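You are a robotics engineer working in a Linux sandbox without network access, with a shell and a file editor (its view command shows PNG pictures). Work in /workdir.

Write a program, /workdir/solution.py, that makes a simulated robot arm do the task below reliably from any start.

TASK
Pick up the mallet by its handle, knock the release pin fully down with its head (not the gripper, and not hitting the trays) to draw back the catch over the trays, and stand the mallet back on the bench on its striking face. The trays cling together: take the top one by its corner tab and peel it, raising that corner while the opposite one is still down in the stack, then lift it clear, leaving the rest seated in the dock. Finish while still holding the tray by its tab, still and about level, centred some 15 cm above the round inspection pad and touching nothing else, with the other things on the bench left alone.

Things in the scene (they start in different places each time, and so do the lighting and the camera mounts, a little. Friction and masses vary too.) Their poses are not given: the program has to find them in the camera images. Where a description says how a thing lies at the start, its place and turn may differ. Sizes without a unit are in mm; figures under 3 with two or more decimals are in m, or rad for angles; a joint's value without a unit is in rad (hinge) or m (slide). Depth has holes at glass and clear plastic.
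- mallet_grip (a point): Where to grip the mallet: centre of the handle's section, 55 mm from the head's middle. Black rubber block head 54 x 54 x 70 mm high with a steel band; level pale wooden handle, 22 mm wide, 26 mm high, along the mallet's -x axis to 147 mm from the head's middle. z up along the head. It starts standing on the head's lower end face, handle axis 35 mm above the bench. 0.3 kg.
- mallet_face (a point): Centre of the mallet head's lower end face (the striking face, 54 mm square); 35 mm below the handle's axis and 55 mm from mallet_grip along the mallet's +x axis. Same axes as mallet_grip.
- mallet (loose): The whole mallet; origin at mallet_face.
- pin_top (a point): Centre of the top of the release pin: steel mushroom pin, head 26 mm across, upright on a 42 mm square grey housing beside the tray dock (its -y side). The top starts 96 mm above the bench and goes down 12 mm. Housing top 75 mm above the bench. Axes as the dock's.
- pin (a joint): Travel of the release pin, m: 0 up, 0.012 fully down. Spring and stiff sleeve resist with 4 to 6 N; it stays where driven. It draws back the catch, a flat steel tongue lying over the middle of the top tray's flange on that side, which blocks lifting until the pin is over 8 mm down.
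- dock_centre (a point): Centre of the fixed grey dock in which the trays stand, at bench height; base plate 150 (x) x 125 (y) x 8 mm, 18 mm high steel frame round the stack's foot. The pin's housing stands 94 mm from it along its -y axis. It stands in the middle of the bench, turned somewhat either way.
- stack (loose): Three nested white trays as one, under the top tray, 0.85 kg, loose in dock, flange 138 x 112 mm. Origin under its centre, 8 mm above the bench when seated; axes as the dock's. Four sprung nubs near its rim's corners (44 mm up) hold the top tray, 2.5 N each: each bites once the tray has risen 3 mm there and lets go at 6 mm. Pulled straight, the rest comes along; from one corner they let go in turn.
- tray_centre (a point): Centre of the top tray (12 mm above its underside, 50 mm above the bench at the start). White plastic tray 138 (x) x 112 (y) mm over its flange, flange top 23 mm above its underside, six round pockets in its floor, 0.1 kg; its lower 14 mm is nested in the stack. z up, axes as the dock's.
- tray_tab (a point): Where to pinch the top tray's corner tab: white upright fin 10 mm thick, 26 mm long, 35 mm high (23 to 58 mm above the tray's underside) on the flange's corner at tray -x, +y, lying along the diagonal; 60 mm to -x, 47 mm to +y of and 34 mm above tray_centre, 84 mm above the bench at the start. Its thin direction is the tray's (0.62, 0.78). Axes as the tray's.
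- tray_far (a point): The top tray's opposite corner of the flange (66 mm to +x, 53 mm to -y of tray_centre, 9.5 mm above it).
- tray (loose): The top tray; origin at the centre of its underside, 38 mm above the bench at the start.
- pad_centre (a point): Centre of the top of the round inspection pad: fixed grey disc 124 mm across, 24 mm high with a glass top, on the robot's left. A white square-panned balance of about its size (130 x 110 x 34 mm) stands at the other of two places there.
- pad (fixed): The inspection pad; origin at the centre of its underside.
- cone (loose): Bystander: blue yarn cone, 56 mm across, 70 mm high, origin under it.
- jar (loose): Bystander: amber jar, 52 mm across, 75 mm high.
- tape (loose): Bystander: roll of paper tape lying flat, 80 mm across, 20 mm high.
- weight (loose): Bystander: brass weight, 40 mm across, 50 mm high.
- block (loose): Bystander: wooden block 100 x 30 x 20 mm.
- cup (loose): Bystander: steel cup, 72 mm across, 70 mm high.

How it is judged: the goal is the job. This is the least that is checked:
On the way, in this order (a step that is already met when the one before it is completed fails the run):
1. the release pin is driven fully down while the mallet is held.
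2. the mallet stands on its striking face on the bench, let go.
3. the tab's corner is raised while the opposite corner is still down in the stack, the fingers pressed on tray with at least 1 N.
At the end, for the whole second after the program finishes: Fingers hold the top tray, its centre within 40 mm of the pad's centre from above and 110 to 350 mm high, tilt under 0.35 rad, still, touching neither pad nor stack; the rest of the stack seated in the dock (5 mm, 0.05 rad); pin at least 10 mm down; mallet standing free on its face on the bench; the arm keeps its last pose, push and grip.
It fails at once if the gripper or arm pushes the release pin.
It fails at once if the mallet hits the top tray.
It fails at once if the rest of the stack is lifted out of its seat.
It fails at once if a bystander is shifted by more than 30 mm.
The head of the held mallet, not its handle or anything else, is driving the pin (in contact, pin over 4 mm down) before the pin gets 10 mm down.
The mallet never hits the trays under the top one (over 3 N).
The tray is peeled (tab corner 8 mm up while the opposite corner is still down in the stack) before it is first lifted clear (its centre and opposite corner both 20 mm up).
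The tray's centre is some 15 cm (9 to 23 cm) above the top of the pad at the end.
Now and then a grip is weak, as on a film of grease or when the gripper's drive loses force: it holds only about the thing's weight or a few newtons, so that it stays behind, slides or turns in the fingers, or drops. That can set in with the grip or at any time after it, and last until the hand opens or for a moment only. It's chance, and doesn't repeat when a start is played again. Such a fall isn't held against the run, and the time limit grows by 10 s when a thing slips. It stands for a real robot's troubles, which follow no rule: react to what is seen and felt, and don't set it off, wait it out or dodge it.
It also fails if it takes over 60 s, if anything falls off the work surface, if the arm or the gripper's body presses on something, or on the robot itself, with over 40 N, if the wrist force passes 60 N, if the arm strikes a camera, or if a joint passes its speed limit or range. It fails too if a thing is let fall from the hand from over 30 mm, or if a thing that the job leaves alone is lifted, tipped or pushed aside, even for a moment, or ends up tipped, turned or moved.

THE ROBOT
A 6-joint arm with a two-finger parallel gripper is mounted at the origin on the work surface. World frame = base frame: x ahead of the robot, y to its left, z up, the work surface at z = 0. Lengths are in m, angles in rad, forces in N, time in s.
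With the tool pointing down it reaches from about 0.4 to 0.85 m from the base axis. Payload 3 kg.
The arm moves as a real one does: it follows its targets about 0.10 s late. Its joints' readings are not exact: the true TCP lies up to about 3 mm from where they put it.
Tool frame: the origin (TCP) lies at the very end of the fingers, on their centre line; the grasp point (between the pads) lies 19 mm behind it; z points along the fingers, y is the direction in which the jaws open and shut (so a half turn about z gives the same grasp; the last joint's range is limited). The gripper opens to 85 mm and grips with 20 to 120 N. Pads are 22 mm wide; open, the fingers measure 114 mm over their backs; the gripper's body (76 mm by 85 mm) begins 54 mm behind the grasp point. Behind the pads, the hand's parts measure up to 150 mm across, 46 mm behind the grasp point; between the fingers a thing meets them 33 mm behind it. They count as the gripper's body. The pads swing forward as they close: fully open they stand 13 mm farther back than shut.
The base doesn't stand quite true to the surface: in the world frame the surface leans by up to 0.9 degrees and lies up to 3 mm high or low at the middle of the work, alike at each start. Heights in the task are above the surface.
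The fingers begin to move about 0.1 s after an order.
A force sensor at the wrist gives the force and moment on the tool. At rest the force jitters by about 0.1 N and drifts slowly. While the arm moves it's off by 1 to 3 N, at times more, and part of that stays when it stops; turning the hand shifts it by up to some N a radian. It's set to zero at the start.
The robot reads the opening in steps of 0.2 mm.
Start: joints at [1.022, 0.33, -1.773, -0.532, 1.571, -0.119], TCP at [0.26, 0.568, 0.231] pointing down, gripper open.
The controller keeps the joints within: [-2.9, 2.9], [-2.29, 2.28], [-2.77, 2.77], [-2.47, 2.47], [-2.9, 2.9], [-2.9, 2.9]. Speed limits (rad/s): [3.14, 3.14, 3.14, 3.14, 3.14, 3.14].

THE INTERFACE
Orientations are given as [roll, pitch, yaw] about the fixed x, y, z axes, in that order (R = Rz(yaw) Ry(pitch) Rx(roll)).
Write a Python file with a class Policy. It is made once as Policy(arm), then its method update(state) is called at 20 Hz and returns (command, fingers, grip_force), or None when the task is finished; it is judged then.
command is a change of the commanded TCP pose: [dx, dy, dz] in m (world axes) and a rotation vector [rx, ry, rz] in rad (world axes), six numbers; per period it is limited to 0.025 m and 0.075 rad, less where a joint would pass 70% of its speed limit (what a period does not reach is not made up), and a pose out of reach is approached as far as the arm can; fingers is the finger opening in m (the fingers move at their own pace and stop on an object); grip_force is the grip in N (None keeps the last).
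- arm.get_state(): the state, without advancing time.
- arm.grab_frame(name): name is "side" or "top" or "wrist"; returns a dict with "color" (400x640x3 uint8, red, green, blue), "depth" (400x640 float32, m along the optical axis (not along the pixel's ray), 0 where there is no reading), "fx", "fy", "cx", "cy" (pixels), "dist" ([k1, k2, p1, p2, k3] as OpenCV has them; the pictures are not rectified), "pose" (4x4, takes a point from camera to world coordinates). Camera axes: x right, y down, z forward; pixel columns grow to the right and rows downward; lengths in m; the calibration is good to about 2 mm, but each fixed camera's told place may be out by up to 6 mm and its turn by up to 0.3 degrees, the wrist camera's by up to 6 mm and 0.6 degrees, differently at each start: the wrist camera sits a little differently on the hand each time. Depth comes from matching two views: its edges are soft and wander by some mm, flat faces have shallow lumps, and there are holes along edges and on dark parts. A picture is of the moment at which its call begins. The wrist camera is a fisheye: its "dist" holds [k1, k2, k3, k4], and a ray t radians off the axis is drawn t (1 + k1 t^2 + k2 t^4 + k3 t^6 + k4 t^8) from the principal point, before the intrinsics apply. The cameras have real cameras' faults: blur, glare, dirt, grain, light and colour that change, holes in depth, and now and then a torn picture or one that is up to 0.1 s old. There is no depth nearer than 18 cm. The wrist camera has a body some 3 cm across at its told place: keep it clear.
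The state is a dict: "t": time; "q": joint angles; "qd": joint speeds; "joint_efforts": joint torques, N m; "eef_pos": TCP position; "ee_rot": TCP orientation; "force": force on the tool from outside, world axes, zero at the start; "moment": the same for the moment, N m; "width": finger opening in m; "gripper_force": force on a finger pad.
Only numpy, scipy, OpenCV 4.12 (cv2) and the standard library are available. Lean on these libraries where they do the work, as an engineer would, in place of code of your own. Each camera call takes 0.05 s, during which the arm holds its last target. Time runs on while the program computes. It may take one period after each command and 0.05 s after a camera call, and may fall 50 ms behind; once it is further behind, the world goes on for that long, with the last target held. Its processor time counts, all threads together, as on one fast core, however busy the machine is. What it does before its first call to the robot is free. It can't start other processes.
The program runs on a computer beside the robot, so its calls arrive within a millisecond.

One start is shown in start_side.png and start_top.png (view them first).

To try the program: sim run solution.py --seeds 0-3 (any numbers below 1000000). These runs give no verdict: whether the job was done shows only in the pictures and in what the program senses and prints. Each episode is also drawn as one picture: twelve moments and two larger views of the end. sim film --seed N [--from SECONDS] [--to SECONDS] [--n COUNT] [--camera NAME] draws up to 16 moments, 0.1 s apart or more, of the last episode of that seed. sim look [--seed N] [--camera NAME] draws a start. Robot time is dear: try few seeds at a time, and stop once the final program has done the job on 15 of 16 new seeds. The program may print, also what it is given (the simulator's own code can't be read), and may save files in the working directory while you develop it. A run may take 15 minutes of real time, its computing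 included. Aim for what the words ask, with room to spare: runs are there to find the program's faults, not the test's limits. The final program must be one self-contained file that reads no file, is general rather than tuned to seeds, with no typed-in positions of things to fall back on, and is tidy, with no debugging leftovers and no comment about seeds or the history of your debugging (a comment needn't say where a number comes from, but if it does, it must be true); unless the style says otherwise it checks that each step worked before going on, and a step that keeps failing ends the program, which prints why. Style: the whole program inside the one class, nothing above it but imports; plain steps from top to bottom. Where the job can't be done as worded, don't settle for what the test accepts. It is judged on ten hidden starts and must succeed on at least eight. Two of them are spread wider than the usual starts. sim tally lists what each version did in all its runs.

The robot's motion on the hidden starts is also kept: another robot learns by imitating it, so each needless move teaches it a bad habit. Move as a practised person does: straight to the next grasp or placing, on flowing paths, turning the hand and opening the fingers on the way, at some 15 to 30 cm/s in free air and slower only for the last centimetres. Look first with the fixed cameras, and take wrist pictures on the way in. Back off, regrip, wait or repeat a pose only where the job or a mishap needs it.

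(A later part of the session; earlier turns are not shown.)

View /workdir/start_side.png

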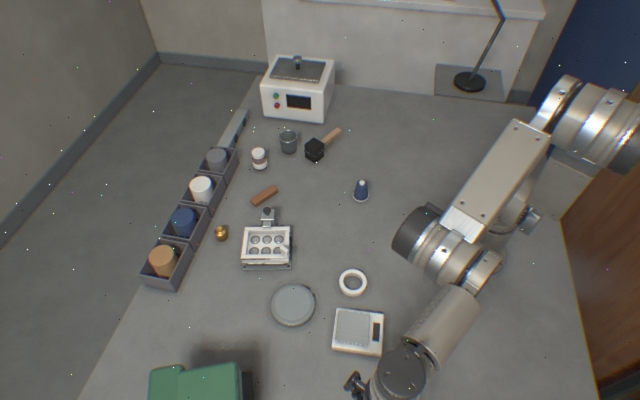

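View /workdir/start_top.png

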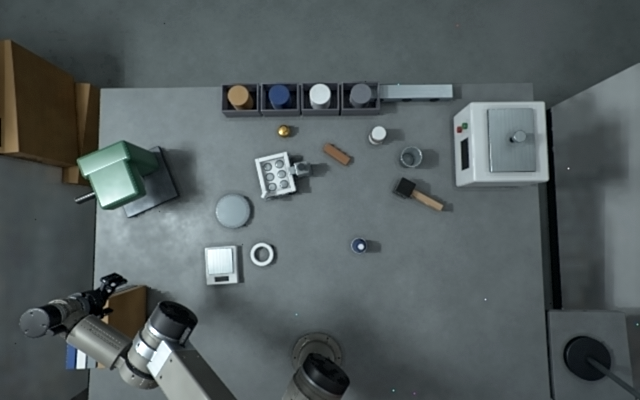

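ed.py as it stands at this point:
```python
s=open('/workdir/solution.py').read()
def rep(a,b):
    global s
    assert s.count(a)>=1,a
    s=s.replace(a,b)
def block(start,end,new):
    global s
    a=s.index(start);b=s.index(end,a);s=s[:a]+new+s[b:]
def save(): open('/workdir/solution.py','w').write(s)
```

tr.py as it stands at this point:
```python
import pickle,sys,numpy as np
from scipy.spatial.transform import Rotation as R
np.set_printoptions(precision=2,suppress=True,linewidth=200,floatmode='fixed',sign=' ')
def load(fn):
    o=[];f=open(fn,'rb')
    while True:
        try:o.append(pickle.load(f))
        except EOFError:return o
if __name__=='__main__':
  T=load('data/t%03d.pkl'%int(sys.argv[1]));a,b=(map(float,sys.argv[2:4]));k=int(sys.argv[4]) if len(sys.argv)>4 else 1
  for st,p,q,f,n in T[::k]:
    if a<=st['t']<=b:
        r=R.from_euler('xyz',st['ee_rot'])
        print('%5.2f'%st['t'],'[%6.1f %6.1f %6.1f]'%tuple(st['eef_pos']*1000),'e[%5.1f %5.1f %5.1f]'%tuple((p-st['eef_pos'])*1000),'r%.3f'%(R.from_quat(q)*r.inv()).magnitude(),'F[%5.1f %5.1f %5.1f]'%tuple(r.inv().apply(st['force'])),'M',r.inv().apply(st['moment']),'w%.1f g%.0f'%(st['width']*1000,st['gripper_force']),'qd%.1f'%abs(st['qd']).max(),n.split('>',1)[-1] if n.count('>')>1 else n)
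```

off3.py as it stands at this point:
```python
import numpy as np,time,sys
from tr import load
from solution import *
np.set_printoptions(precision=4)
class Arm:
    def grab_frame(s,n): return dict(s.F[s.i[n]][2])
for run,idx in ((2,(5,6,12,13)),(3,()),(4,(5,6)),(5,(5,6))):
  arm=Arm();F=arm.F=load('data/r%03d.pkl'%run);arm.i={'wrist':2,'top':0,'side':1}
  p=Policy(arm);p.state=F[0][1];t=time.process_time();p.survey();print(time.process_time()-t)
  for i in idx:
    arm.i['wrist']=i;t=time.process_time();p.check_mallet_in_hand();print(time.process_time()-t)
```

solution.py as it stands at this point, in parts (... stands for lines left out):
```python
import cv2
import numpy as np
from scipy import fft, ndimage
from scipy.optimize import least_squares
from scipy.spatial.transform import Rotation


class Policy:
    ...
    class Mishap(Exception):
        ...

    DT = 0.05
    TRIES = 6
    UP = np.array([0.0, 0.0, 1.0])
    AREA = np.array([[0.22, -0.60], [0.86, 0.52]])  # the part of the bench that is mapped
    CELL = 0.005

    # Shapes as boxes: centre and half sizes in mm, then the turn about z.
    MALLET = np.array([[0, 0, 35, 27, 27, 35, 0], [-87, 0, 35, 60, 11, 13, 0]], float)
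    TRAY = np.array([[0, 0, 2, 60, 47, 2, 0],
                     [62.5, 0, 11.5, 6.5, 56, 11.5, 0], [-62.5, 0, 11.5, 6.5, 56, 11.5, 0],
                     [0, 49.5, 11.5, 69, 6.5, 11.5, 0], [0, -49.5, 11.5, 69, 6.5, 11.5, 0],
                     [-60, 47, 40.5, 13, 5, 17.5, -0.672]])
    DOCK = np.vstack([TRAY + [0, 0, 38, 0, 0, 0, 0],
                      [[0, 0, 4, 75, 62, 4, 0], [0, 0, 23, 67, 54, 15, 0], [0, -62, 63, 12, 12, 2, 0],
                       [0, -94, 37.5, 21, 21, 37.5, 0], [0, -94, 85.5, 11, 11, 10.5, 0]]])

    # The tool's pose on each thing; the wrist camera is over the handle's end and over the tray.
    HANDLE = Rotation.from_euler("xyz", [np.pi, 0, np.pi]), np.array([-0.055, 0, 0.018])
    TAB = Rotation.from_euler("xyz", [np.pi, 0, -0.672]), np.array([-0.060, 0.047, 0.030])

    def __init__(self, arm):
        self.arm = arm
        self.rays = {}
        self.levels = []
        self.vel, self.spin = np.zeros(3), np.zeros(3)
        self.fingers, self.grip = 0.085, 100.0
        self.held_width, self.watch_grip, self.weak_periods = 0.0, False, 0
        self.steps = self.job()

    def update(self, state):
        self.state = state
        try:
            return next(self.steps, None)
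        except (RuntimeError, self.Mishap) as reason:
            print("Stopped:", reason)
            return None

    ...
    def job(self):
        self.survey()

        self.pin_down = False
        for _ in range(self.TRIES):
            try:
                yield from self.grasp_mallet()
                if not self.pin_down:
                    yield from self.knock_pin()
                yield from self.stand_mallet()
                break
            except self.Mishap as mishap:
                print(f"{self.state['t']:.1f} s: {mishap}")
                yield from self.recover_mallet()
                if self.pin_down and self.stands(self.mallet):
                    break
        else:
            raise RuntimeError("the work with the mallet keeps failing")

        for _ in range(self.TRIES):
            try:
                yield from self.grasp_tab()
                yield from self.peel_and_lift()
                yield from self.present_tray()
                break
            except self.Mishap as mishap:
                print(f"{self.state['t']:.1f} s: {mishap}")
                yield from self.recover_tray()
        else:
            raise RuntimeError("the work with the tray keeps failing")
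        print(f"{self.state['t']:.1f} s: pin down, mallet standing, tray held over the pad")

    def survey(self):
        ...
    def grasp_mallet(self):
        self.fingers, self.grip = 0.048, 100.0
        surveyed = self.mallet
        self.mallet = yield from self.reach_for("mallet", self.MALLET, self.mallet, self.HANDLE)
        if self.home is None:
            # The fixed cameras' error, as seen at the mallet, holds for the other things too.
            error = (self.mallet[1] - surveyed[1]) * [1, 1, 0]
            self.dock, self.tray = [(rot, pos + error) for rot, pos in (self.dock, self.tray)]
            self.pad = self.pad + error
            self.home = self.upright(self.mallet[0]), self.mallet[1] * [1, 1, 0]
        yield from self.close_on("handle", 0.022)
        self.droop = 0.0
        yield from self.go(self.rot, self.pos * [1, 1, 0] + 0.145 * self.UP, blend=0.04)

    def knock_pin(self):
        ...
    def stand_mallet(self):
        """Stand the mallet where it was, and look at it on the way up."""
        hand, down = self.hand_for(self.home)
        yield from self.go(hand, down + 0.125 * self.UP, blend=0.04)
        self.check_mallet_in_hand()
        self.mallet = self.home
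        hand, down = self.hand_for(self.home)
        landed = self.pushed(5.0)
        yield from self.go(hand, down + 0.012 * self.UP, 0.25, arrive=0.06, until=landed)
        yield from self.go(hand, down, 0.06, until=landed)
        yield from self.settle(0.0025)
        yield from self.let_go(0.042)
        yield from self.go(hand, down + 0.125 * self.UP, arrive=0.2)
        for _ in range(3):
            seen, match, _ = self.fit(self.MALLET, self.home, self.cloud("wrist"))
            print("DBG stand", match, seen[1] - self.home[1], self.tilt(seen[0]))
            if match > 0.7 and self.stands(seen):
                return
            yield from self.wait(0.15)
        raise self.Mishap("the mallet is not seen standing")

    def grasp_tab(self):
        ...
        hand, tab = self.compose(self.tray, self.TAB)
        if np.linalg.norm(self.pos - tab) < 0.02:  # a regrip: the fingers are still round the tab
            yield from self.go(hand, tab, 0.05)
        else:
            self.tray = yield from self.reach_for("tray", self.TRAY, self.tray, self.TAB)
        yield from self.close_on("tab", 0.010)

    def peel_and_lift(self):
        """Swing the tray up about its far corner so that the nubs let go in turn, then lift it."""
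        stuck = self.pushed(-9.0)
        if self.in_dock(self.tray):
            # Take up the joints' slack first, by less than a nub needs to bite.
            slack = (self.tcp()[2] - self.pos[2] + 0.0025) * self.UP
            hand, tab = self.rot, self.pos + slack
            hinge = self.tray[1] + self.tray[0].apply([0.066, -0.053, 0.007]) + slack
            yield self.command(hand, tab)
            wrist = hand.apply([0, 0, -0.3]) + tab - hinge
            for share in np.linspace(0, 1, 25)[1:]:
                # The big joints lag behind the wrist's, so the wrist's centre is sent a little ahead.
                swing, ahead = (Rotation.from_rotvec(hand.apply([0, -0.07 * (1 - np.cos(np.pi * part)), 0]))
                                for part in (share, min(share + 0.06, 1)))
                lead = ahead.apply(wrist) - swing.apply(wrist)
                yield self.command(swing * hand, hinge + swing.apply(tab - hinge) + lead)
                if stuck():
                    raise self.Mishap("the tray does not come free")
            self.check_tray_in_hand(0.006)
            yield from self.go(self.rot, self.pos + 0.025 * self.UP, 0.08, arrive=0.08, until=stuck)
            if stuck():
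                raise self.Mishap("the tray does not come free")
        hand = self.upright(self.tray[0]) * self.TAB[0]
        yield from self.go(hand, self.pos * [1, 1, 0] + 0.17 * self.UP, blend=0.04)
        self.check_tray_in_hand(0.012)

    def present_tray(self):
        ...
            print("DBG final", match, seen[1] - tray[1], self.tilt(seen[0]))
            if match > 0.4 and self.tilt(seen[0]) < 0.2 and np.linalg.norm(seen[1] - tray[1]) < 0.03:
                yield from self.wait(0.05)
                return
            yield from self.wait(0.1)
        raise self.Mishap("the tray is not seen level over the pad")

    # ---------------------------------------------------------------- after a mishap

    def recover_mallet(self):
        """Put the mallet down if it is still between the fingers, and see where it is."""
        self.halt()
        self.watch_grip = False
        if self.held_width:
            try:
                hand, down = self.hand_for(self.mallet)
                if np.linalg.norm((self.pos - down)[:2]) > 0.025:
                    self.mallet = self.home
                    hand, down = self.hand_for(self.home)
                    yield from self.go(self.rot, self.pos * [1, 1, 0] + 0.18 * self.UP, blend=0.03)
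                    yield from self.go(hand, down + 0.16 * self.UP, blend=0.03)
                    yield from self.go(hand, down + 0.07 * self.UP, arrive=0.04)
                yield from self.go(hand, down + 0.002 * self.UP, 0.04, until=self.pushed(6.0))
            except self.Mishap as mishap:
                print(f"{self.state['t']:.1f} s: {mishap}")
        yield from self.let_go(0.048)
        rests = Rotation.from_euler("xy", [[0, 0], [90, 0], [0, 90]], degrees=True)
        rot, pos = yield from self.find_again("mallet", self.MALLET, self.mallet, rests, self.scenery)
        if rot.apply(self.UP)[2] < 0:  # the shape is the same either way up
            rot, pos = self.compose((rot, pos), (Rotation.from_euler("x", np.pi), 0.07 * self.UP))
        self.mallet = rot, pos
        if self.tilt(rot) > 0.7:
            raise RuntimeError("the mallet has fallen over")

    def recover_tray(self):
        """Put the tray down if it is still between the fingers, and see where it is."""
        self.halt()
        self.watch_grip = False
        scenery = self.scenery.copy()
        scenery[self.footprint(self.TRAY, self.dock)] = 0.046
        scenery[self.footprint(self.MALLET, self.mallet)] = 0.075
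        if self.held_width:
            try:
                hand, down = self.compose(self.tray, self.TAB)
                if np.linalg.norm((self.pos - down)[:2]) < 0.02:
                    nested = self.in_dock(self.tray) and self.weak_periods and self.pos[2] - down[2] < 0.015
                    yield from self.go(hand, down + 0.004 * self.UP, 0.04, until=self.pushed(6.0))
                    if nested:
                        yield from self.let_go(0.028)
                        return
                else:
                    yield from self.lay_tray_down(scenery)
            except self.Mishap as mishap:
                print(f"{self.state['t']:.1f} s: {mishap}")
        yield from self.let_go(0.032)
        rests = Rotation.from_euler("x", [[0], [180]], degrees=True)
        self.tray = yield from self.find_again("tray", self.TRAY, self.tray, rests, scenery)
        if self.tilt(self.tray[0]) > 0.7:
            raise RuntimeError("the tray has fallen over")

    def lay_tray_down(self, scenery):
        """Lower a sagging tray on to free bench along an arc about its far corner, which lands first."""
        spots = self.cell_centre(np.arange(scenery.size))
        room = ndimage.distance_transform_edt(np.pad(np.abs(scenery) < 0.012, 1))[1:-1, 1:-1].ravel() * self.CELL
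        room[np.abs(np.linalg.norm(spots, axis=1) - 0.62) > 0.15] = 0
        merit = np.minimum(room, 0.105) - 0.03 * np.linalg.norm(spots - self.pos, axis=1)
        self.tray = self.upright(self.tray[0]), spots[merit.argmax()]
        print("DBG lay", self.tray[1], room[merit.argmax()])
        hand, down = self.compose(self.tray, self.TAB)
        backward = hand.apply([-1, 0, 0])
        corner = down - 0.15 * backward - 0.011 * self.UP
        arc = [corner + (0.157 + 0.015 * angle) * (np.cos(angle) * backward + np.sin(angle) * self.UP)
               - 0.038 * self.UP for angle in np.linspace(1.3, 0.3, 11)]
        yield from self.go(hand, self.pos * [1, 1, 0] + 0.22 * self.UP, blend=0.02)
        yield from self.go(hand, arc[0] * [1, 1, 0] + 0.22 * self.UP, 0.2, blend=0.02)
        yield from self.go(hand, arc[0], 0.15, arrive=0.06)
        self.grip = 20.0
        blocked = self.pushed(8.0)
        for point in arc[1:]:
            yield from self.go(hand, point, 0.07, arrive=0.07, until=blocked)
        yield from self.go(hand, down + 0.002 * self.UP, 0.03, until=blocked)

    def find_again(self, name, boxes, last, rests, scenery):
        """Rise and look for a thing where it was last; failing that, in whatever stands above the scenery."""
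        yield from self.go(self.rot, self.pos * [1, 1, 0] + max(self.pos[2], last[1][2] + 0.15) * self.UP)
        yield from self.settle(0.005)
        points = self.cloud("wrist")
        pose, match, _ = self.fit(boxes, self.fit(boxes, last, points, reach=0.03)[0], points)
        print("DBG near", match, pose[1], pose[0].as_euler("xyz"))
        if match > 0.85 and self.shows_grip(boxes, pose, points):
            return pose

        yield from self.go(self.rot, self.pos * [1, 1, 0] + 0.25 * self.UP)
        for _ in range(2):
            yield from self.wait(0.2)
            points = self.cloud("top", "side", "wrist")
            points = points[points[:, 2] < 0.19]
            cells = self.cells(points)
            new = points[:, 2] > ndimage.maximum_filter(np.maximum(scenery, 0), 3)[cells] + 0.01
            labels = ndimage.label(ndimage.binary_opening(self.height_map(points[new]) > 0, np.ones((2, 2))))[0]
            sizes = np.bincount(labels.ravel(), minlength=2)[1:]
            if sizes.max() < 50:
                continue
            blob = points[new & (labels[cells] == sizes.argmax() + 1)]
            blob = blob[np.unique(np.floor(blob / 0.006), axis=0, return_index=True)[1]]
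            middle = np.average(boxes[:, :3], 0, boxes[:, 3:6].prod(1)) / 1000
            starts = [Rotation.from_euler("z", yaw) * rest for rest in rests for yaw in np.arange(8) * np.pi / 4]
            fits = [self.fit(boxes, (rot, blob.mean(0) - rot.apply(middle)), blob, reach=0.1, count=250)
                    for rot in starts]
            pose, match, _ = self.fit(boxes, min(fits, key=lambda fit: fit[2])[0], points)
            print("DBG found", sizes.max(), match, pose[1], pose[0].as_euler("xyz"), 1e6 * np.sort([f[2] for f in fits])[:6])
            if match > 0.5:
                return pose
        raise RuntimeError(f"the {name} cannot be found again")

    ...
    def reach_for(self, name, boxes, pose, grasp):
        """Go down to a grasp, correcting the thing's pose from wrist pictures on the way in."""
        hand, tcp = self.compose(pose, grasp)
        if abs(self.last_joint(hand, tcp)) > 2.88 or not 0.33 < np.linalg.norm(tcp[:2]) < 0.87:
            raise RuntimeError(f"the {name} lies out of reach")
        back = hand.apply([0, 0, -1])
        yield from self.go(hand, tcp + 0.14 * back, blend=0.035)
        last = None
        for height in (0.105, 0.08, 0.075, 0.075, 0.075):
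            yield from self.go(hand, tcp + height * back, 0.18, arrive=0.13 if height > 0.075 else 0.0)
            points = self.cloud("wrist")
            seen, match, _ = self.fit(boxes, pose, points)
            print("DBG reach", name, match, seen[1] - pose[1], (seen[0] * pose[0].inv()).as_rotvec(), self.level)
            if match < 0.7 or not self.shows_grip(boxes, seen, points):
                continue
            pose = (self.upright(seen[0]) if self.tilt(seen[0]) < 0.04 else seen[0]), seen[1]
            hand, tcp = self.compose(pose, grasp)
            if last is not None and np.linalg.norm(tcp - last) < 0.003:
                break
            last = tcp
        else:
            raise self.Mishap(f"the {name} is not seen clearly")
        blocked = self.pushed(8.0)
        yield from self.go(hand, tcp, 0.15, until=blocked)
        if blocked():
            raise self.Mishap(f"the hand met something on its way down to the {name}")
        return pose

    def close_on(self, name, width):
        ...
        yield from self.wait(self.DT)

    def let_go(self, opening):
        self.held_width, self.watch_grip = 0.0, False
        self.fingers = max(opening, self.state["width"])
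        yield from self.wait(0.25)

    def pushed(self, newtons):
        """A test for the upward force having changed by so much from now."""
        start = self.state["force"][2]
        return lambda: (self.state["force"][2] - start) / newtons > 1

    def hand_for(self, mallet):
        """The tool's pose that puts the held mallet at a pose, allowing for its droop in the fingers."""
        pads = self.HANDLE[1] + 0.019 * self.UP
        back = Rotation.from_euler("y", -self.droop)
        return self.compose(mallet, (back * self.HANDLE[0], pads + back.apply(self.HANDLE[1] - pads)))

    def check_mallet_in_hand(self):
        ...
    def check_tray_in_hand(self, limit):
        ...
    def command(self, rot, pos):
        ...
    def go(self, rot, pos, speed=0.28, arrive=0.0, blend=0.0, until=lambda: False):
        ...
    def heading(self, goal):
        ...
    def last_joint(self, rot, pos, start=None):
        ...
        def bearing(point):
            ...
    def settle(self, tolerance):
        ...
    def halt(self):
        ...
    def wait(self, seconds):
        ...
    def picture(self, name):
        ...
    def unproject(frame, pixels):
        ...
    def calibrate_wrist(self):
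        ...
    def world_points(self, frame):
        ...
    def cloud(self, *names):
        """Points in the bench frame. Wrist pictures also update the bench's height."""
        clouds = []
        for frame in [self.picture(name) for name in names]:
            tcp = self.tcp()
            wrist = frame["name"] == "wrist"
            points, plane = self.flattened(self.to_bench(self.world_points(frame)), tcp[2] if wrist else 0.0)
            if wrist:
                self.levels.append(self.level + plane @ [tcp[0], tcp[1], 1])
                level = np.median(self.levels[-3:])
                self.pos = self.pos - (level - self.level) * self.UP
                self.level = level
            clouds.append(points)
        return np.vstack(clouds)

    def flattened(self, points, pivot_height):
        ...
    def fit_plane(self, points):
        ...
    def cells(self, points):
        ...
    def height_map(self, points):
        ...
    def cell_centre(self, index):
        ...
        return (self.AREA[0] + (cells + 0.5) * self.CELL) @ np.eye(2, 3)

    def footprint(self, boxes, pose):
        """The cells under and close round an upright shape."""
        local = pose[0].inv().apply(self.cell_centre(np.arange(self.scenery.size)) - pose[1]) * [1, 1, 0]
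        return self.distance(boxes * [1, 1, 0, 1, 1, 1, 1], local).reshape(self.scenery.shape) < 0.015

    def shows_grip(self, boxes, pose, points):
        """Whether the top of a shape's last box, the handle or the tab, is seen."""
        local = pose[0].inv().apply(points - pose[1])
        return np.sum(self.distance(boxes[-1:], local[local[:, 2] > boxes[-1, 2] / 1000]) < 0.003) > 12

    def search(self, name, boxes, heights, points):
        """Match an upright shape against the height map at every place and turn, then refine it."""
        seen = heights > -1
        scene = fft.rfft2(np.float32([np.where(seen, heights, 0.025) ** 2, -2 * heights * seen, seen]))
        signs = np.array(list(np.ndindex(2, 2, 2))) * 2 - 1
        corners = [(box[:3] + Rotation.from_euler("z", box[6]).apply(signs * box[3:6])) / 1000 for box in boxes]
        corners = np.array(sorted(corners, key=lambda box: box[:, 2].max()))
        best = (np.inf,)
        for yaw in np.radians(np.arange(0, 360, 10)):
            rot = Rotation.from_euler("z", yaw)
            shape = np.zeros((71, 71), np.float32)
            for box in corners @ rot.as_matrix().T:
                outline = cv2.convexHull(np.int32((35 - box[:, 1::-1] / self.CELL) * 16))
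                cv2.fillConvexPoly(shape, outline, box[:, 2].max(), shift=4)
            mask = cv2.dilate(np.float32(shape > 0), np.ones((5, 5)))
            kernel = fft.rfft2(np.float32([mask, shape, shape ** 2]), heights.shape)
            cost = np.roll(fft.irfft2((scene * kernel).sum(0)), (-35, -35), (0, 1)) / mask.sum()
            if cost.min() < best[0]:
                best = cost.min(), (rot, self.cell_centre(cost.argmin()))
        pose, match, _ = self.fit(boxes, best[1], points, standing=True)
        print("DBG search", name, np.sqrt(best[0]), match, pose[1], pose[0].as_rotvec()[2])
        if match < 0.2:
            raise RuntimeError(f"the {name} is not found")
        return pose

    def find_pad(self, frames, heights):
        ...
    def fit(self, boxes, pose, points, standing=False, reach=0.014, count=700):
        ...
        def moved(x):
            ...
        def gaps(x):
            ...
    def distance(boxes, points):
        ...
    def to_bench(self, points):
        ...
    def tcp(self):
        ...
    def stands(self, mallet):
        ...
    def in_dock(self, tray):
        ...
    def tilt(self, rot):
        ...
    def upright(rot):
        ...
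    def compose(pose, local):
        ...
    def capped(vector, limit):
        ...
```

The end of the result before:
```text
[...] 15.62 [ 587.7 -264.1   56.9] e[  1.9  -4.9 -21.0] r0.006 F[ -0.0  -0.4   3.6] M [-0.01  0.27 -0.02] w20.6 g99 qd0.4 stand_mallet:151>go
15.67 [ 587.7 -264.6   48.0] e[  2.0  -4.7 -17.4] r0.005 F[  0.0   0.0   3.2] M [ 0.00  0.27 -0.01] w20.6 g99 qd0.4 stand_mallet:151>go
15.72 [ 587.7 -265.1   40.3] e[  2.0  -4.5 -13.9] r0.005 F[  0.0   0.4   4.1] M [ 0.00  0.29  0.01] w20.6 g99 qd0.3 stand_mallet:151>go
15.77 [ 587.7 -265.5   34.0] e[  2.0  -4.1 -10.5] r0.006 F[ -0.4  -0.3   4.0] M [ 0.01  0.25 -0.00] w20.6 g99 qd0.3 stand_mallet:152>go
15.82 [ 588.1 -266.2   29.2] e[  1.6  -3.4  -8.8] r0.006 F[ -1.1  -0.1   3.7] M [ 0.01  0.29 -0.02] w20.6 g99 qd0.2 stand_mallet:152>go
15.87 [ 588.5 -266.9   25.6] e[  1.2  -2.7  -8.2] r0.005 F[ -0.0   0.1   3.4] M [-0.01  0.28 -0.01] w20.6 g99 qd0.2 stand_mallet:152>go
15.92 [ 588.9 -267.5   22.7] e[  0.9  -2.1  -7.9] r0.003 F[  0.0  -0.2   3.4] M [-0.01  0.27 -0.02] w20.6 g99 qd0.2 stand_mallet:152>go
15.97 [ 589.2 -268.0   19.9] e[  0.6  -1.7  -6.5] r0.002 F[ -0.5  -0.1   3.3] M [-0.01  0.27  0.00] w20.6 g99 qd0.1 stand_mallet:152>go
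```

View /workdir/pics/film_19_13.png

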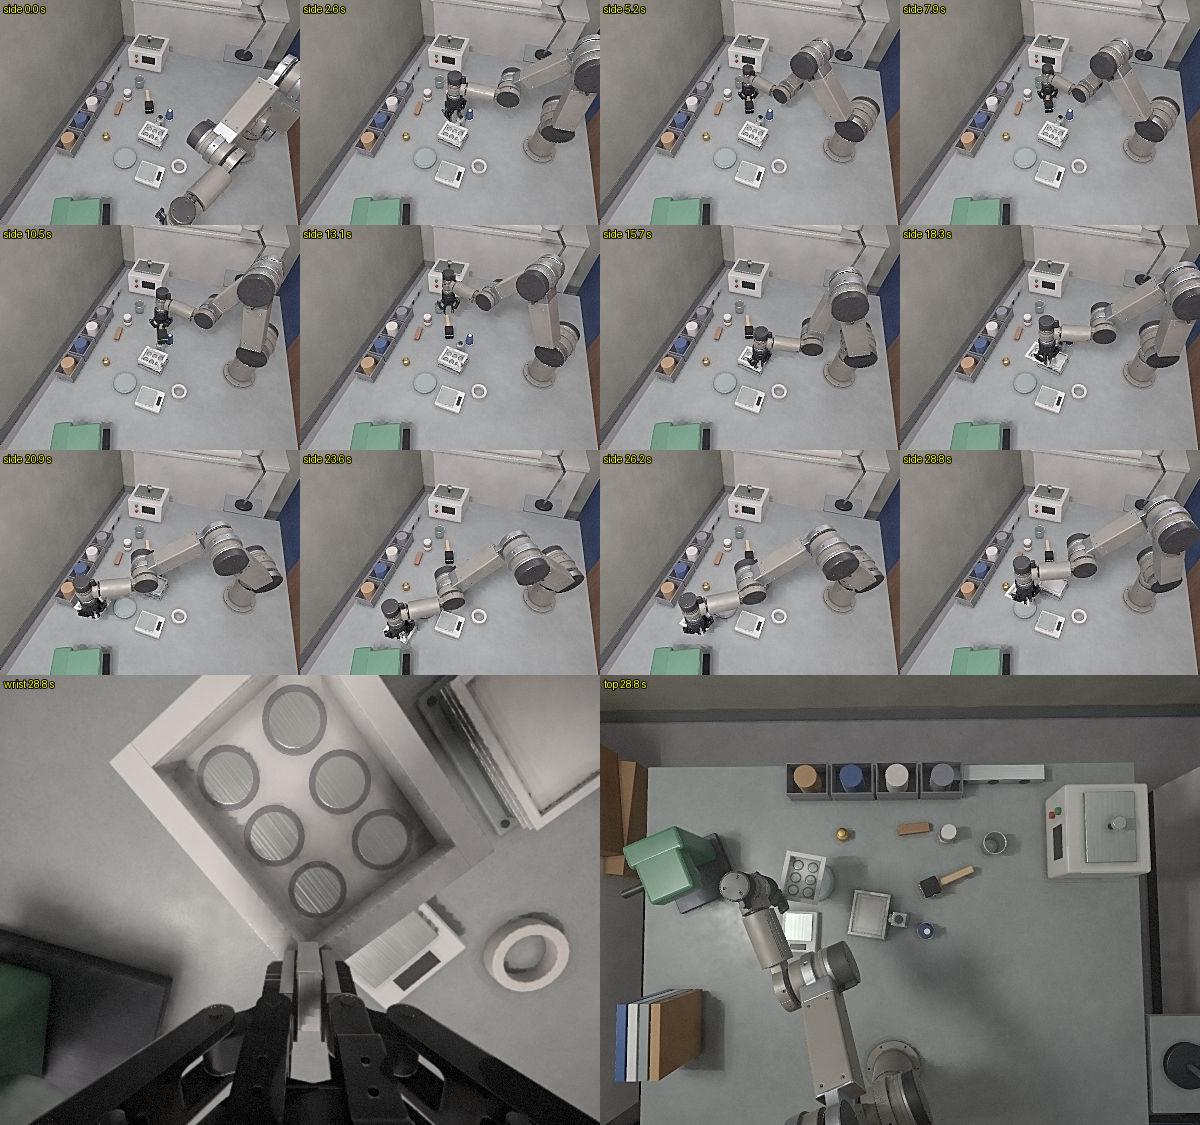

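```bash
cd /workdir; python3 - <<'E'
from ed import *
rep("import cv2\n","from collections import deque\n\nimport cv2\n")
block("    # Shapes as boxes","    DOCK =",'''    # Shapes as boxes: centre and half sizes in mm, then the turn about z. The last box is the part
    # to grip. The tray's boxes reach well below it, so that a fit cannot settle on their undersides.
    MALLET = np.array([[0, 0, 35, 27, 27, 35, 0], [-87, 0, 35, 60, 11, 13, 0]], float)
    TRAY = np.array([[0, 0, -13, 60, 47, 17, 0],
                     [62.5, 0, -3.5, 6.5, 56, 26.5, 0], [-62.5, 0, -3.5, 6.5, 56, 26.5, 0],
                     [0, 49.5, -3.5, 69, 6.5, 26.5, 0], [0, -49.5, -3.5, 69, 6.5, 26.5, 0],
                     [-60, 47, 40.5, 13, 5, 17.5, -0.672]])
''')
block("    DOCK =","    # The tool's pose",'''    DOCK = np.vstack([TRAY + [0, 0, 38, 0, 0, 0, 0],
                      [[0, 0, 4, 75, 62, 4, 0], [0, -62, 63, 12, 12, 2, 0],
                       [0, -94, 37.5, 21, 21, 37.5, 0], [0, -94, 85.5, 11, 11, 10.5, 0]]])

''')
rep("        self.levels = []\n","        self.levels, self.forces = deque(maxlen=3), deque(maxlen=13)\n")
rep("np.median(self.levels[-3:])","np.median(self.levels)")
rep("        self.state = state\n","        self.state = state\n        self.forces.append(state[\"force\"][2])\n")
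block("    def pushed(","    def hand_for",'''    def pushed(self, newtons):
        """A test for the upward force having changed by so much from its recent level."""
        start = np.median(self.forces)
        return lambda: (self.state["force"][2] - start) / newtons > 1

''')
rep("self.fingers, self.grip = 0.048, 100.0","self.fingers, self.grip = 0.044, 100.0")
rep("self.let_go(0.048)","self.let_go(0.044)")
rep("self.let_go(0.042)","self.let_go(0.040)")
rep('''        yield from self.settle(0.0025)
''','''        if self.pos[2] > down[2] + 0.02:
            raise self.Mishap("the mallet met something on its way down")
        yield from self.settle(0.0025)
''')
block("    def peel_and_lift","    # ---------------------------------------------------------------- after",'''    def peel_tray(self):
        """Swing the tray up about its far corner, so that the nubs let go in turn, and draw it out."""
        stuck = self.pushed(-12.0)
        hand, tab = self.rot, np.r_[self.pos[:2], self.tcp()[2]]
        hinge = self.tray[1] + self.tray[0].apply([0.066, -0.053, 0.007])
        wrist = tab + hand.apply([0, 0, -0.3]) - hinge
        for share in np.linspace(0, 1, 25):
            swing, ahead = (Rotation.from_rotvec(hand.apply([0, -0.07 * (1 - np.cos(np.pi * part)), 0]))
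                            for part in (share, min(share + 0.06, 1)))
            # The big joints stick at first and then lag, which would force the far corner down:
            # start with a lift too small for a nub to bite, and send the wrist's centre ahead.
            lead = np.interp(share, [0.2, 0.45], [0.0025, 0.001]) * self.UP
            if share > 0:
                lead += ahead.apply(wrist) - swing.apply(wrist)
            yield self.command(swing * hand, hinge + swing.apply(tab - hinge) + lead)
            if stuck():
                raise self.Mishap("the tray does not peel")
        self.check_tray_in_hand(0.006)
        yield from self.go(self.rot, self.pos + 0.025 * self.UP, 0.08, arrive=0.08, until=stuck)
        if stuck():
            raise self.Mishap("the tray does not come free")

    def present_tray(self):
        """Carry the tray's centre to 15 cm over the pad, and check it with the fixed cameras."""
        goal = self.upright(self.tray[0]), self.pad + (0.150 - 0.012) * self.UP
        hand, tab = self.compose(goal, self.TAB)
        yield from self.go(hand, self.pos * [1, 1, 0] + 0.17 * self.UP, blend=0.04)
        self.check_tray_in_hand(0.012)
        yield from self.go(hand, tab)
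        for _ in range(3):
            yield from self.wait(0.2)
            self.check_tray_in_hand(0.012)
            seen, match, _ = self.fit(self.TRAY, goal, self.cloud("top", "side"), reach=0.02)
            print("DBG final", match, seen[1] - goal[1], self.tilt(seen[0]))
            if match < 0.5 or np.linalg.norm(seen[1] - goal[1]) > 0.03:
                continue
            if self.tilt(seen[0]) < 0.12:
                yield from self.wait(self.DT)
                return
            yield from self.go(self.upright(seen[0]) * seen[0].inv() * self.rot, tab)
        raise self.Mishap("the tray is not seen level over the pad")

''')
rep('''                yield from self.peel_and_lift()
''','''                if self.in_dock(self.tray):
                    yield from self.peel_tray()
''')
block('''        rests = Rotation.from_euler("xy"''','''        if rot.apply(self.UP)[2] < 0''','''        on_face, on_side, on_front = Rotation.from_euler("xy", [[0, 0], [90, 0], [0, 90]], degrees=True)
        rests = [(on_face, 0.0, 0.070), (on_side, 0.027, 0.054), (on_front, 0.027, 0.174)]
        rot, pos = yield from self.find_again("mallet", self.MALLET, self.mallet, rests, self.scenery)
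''')
block('''        if self.held_width:
            try:
                hand, down = self.compose(self.tray, self.TAB)''','''        if self.tilt(self.tray[0]) > 0.7''','''        hand, down = self.compose(self.tray, self.TAB)
        rise, docked = self.pos[2] - down[2], self.in_dock(self.tray)
        try:
            if self.held_width and np.linalg.norm((self.pos - down)[:2]) > 0.02:
                yield from self.lay_tray_down(scenery)
            elif self.held_width and rise > 0.026:
                yield from self.go(hand, down + (0.012 if docked else 0.002) * self.UP, 0.04, until=self.pushed(6.0))
        except self.Mishap as mishap:
            print(f"{self.state['t']:.1f} s: {mishap}")
        still_nested = docked and self.weak_periods and rise < 0.015
        yield from self.let_go(0.032)
        if still_nested:
            return
        rests = [(Rotation.identity(), 0.0, 0.023)]
        self.tray = yield from self.find_again("tray", self.TRAY, self.tray, rests, scenery)
''')
block("        room = ndimage","        self.tray = self.upright(self.tray[0]), spots",'''        room, headroom = (ndimage.distance_transform_edt(np.pad(free, 1))[1:-1, 1:-1].ravel() * self.CELL
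                          for free in (np.abs(scenery) < 0.012, scenery < 0.12))
        room[(headroom < 0.17) | (np.abs(np.linalg.norm(spots, axis=1) - 0.62) > 0.15)] = 0
        merit = np.minimum(room, 0.105) - 0.03 * np.linalg.norm(spots - self.pos, axis=1)
''')
rep('''        """Rise and look for a thing where it was last; failing that, in whatever stands above the scenery."""
''','''        """Rise and look for a thing where it was last; failing that, in what stands above the scenery.

        `rests` are the ways it can lie: its rotation, and the heights of its origin and its top.
        """
''')
rep("if match > 0.85 and self.shows_grip(boxes, pose, points):","if match > 0.9 and self.graspable(boxes, pose, points):")
rep("not self.shows_grip(","not self.graspable(")
block("    def shows_grip","    def search(",'''    def graspable(self, boxes, pose, points):
        """Whether a fitted shape is not sunk in the bench, and the top of its handle or tab is seen."""
        local = pose[0].inv().apply(points - pose[1])
        upper = local[local[:, 2] > boxes[-1, 2] / 1000]
        return pose[1][2] > -0.005 and np.sum(self.distance(boxes[-1:], upper) < 0.003) > 12

''')
block("            middle = np.average(","            pose, match, _ = self.fit(boxes, min(fits",'''            middle = np.average(boxes[:, :3], 0, boxes[:, 3:5].prod(1)) / 1000
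            fits = []
            for rest, origin, top in rests:
                height = origin + max(0.0, np.percentile(blob[:, 2], 85) - top)
                for yaw in np.arange(8) * np.pi / 4:
                    rot = Rotation.from_euler("z", yaw) * rest
                    start = rot, np.r_[(blob.mean(0) - rot.apply(middle))[:2], height]
                    fits.append(self.fit(boxes, start, blob, reach=0.1, count=250))
''')
save()
E
cat > off4.py <<'E'
import numpy as np,time,sys
from tr import load
from solution import *
np.set_printoptions(precision=4)
class Arm:
    def grab_frame(s,n): return dict(s.F[s.i[n]][2])
import io,contextlib
def start(run):
  arm=Arm()
  F=[];f=open('data/r%03d.pkl'%run,'rb')
  import pickle
  while True:
    try:F.append(pickle.load(f))
    except Exception:break
  arm.F=F;arm.i={'wrist':2,'top':0,'side':1}
  p=Policy(arm);p.state=F[0][1]
  with contextlib.redirect_stdout(io.StringIO()):p.survey()
  return p,arm,F
def nop(*a,**k):
    return;yield
def drive(g):
    try:
        while True:next(g)
    except StopIteration as e:return e.value
    except RuntimeError as e:return e
if __name__=='__main__':
  for run in range(2,16):
    p,arm,F=start(run)
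    hand,g=p.compose(p.mallet,p.HANDLE);L=hand.inv().apply(p.cell_centre(np.arange(p.scenery.size))-g*[1,1,0]);k=(p.scenery.ravel()>.045)&(abs(L[:,0])<.025)
    print(run,'side clearance',np.abs(L[k,1]).min().round(3) if k.any() else None,'dock',p.dock[1],p.dock[0].as_rotvec()[2].round(3))
    tops=[i for i,x in enumerate(F) if x[0]=='top' and i>0]
    if tops and F[tops[-1]][1]['width']<.015:
        i=tops[-1];arm.i={'top':i,'side':i+1};p.state=F[i][1]
        goal=p.upright(p.tray[0]),p.pad+.138*p.UP;c=p.cloud('top','side');r=p.fit(p.TRAY,goal,c,reach=.02);print('   final',r[1],r[0][1]-goal[1],p.tilt(r[0][0]))
        st=np.array([[62.5,0,25,6.5,56,27,0],[-62.5,0,25,6.5,56,27,0],[0,49.5,25,69,6.5,27,0],[0,-49.5,25,69,6.5,27,0],[0,0,17,60,47,17,0],[0,-94,37.5,21,21,37.5,0]]);r=p.fit(st,p.dock,c);print('   stack',r[1],r[0][1]-p.dock[1],(r[0][0]*p.dock[0].inv()).as_rotvec())
  p,arm,F=start(15);p.go=p.wait=p.settle=nop
  for i in [i for i,x in enumerate(F) if x[0]=='top' and i>0 and i+2<len(F)]:
    arm.i={'top':i,'side':i+1,'wrist':i+2};p.state=F[i][1]
    sc=p.scenery.copy();sc[p.footprint(p.TRAY,p.dock)]=.046;sc[p.footprint(p.MALLET,p.mallet)]=.075
    t=time.time();print(drive(p.find_again('tray',p.TRAY,(p.tray[0],np.array([.4875,.2075,0])),[(Rotation.identity(),0,.023)],sc))[1],time.time()-t)
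    print(drive(p.find_again('tray',p.TRAY,(p.tray[0],np.array([.3,-.3,0])),[(Rotation.identity(),0,.023)],sc))[1])
  p,arm,F=start(14);p.go=p.wait=p.settle=nop
  i=len(F)-1;arm.i={'top':i,'side':i,'wrist':i};p.state=F[i][1];p.cloud=lambda *a,c=p.cloud:c('wrist')
  a,b,c=Rotation.from_euler("xy", [[0, 0], [90, 0], [0, 90]], degrees=True)
  drive(p.find_again('m',p.MALLET,p.mallet,[(a,0,.07),(b,.027,.054),(c,.027,.174)],p.scenery))
E
OMP_NUM_THREADS=1 OPENBLAS_NUM_THREADS=1 python3 off4.py
```

```text
2 side clearance 0.044 dock [ 0.5945  0.1069  0.0000] -0.232
   final 0.7929292929292929 [ 0.0007  0.0009  0.0025] 0.022507759774102132
   stack 0.5874587458745875 [-0.0004 -0.0001  0.0076] [ 0.0114  0.0058 -0.0025]
3 side clearance 0.174 dock [ 0.6516 -0.0823  0.0000] -0.304
4 side clearance 0.164 dock [ 0.4808  0.1028  0.0000] 0.003
   final 0.6950867052023122 [-0.0039 -0.0028 -0.0002] 0.021742307363499427
   stack 0.6028119507908611 [ 0.0003  0.0007  0.0073] [-0.0100  0.0275 -0.0214]
5 side clearance 0.328 dock [ 0.4838  0.0940  0.0000] 0.176
   final 0.75764192139738 [-0.0008  0.0015 -0.0008] 0.012426990827597167
   stack 0.5995893223819302 [-0.0020  0.0030  0.0068] [ 0.0035  0.0403 -0.0270]
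6 side clearance 0.034 dock [ 0.5486  0.0767  0.0000] 0.328
   final 0.7546218487394958 [-0.0001  0.0017  0.0008] 0.0038817173643322547
   stack 0.5387205387205387 [ 0.0006  0.0028  0.0077] [ 0.0555 -0.0208 -0.0062]
7 side clearance 0.174 dock [ 0.6518 -0.0819  0.0000] -0.289
   final 0.7292899408284024 [ 0.0015 -0.0011  0.0002] 0.00958706095557097
   stack 0.6240875912408759 [ 0.0017 -0.0008  0.0078] [ 0.0187 -0.0198 -0.0246]
8 side clearance 0.158 dock [ 0.5373  0.0851  0.0000] -0.263
   final 0.7063903281519862 [-0.0007 -0.0023 -0.0001] 0.014861238901093574
   stack 0.5719769673704415 [ 0.0017 -0.0007  0.0075] [-0.0256 -0.0177  0.0061]
9 side clearance 0.163 dock [ 0.5963  0.0444  0.0000] 0.285
   final 0.7198177676537585 [-0.0024 -0.0029  0.0015] 0.01633793574229174
   stack 0.5834710743801653 [ 0.0005  0.0003  0.0077] [ 0.0101  0.0243 -0.0168]
10 side clearance 0.116 dock [ 0.6581 -0.0020  0.0000] -0.196
   final 0.7335285505124451 [ 0.0033 -0.0004  0.0026] 0.013841853591933444
   stack 0.6064400715563506 [ 0.0004  0.0027  0.0076] [ 0.0110 -0.0027 -0.0158]
11 side clearance 0.042 dock [ 0.4952 -0.0167  0.0000] -0.509
   final 0.7004310344827587 [-0.0018  0.0008  0.0008] 0.008323633269168757
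   stack 0.5864661654135338 [-0.0013  0.0003  0.0075] [ 0.0026 -0.0126  0.0042]
12 side clearance 0.15 dock [ 0.5364  0.0131  0.0000] 0.295
   final 0.6953242835595776 [-0.0019  0.0016  0.0003] 0.02335688337783132
   stack 0.5672082717872969 [ 0.0004  0.0015  0.0074] [ 0.0185 -0.0082 -0.0264]
13 side clearance 0.272 dock [ 0.4811  0.0733  0.0000] -0.185
   final 0.6546875 [-0.0055  0.0050 -0.0065] 0.12659409146793363
   stack 0.6083815028901735 [ 0.0005 -0.0008  0.0083] [ 0.0346  0.0160  0.0724]
14 side clearance 0.156 dock [ 0.6488  0.0152  0.0000] -0.406
15 side clearance 0.42 dock [ 0.5839  0.0207  0.0000] -0.275
DBG near 0.9977064220183486 [ 0.5299  0.1682 -0.0004] [ 0.0014  0.0011 -0.1276]
[ 0.5299  0.1682 -0.0004] 0.08326506614685059
DBG near 0.0 [ 0.3000 -0.3000  0.0000] [ 0.0000  0.0000 -0.2751]
DBG found 341 0.8436911487758946 [ 0.5274  0.1689 -0.0005] [ 0.0034  0.0052 -0.1027] [ 3.0134  4.6438  4.9120  6.7747  7.5513  7.9063]
[ 0.5274  0.1689 -0.0005]
DBG near 0.670299727520436 [ 0.5190  0.1731  0.0095] [ 0.0170  0.1721 -0.1987]
DBG found 349 0.8131212723658051 [ 0.5280  0.1689 -0.0007] [-0.0032  0.0011 -0.1266] [  5.2174   5.5535   5.9518   6.1488  14.6933  15.2591]
[ 0.5280  0.1689 -0.0007] 0.3049941062927246
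DBG near 0.0 [ 0.3000 -0.3000  0.0000] [ 0.0000  0.0000 -0.2751]
DBG found 349 0.7637795275590551 [ 0.5278  0.1694 -0.0018] [ 0.0289 -0.0034 -0.1401] [  7.0092   7.6755   8.3368   9.6646   9.8654  14.8121]
[ 0.5278  0.1694 -0.0018]
DBG near 0.5914285714285714 [ 0.5180  0.1758  0.0150] [ 0.0235  0.0702 -0.2190]
DBG found 350 0.6447876447876448 [ 0.5269  0.1702  0.0026] [ 0.0694  0.0097 -0.1404] [ 5.2565  5.6143  6.0907  6.6028  7.3257  9.4547]
[ 0.5269  0.1702  0.0026] 0.2858572006225586
DBG near 0.0 [ 0.3000 -0.3000  0.0000] [ 0.0000  0.0000 -0.2751]
DBG found 350 0.6182170542635659 [ 0.5261  0.1723  0.0059] [ 0.1373  0.0148 -0.1124] [  5.3549   5.7359   6.8210   7.2826   7.9318  13.6216]
[ 0.5261  0.1723  0.0059]
DBG near 0.9281553398058252 [ 0.5023 -0.2263 -0.0137] [ 0.0907  0.0360  1.4776]
DBG found 223 1.0 [ 0.4710 -0.2212  0.0273] [ 1.5802 -0.0025  1.4650] [ 0.3551  0.3557  0.3557  0.9075  0.9075  0.9075]
```

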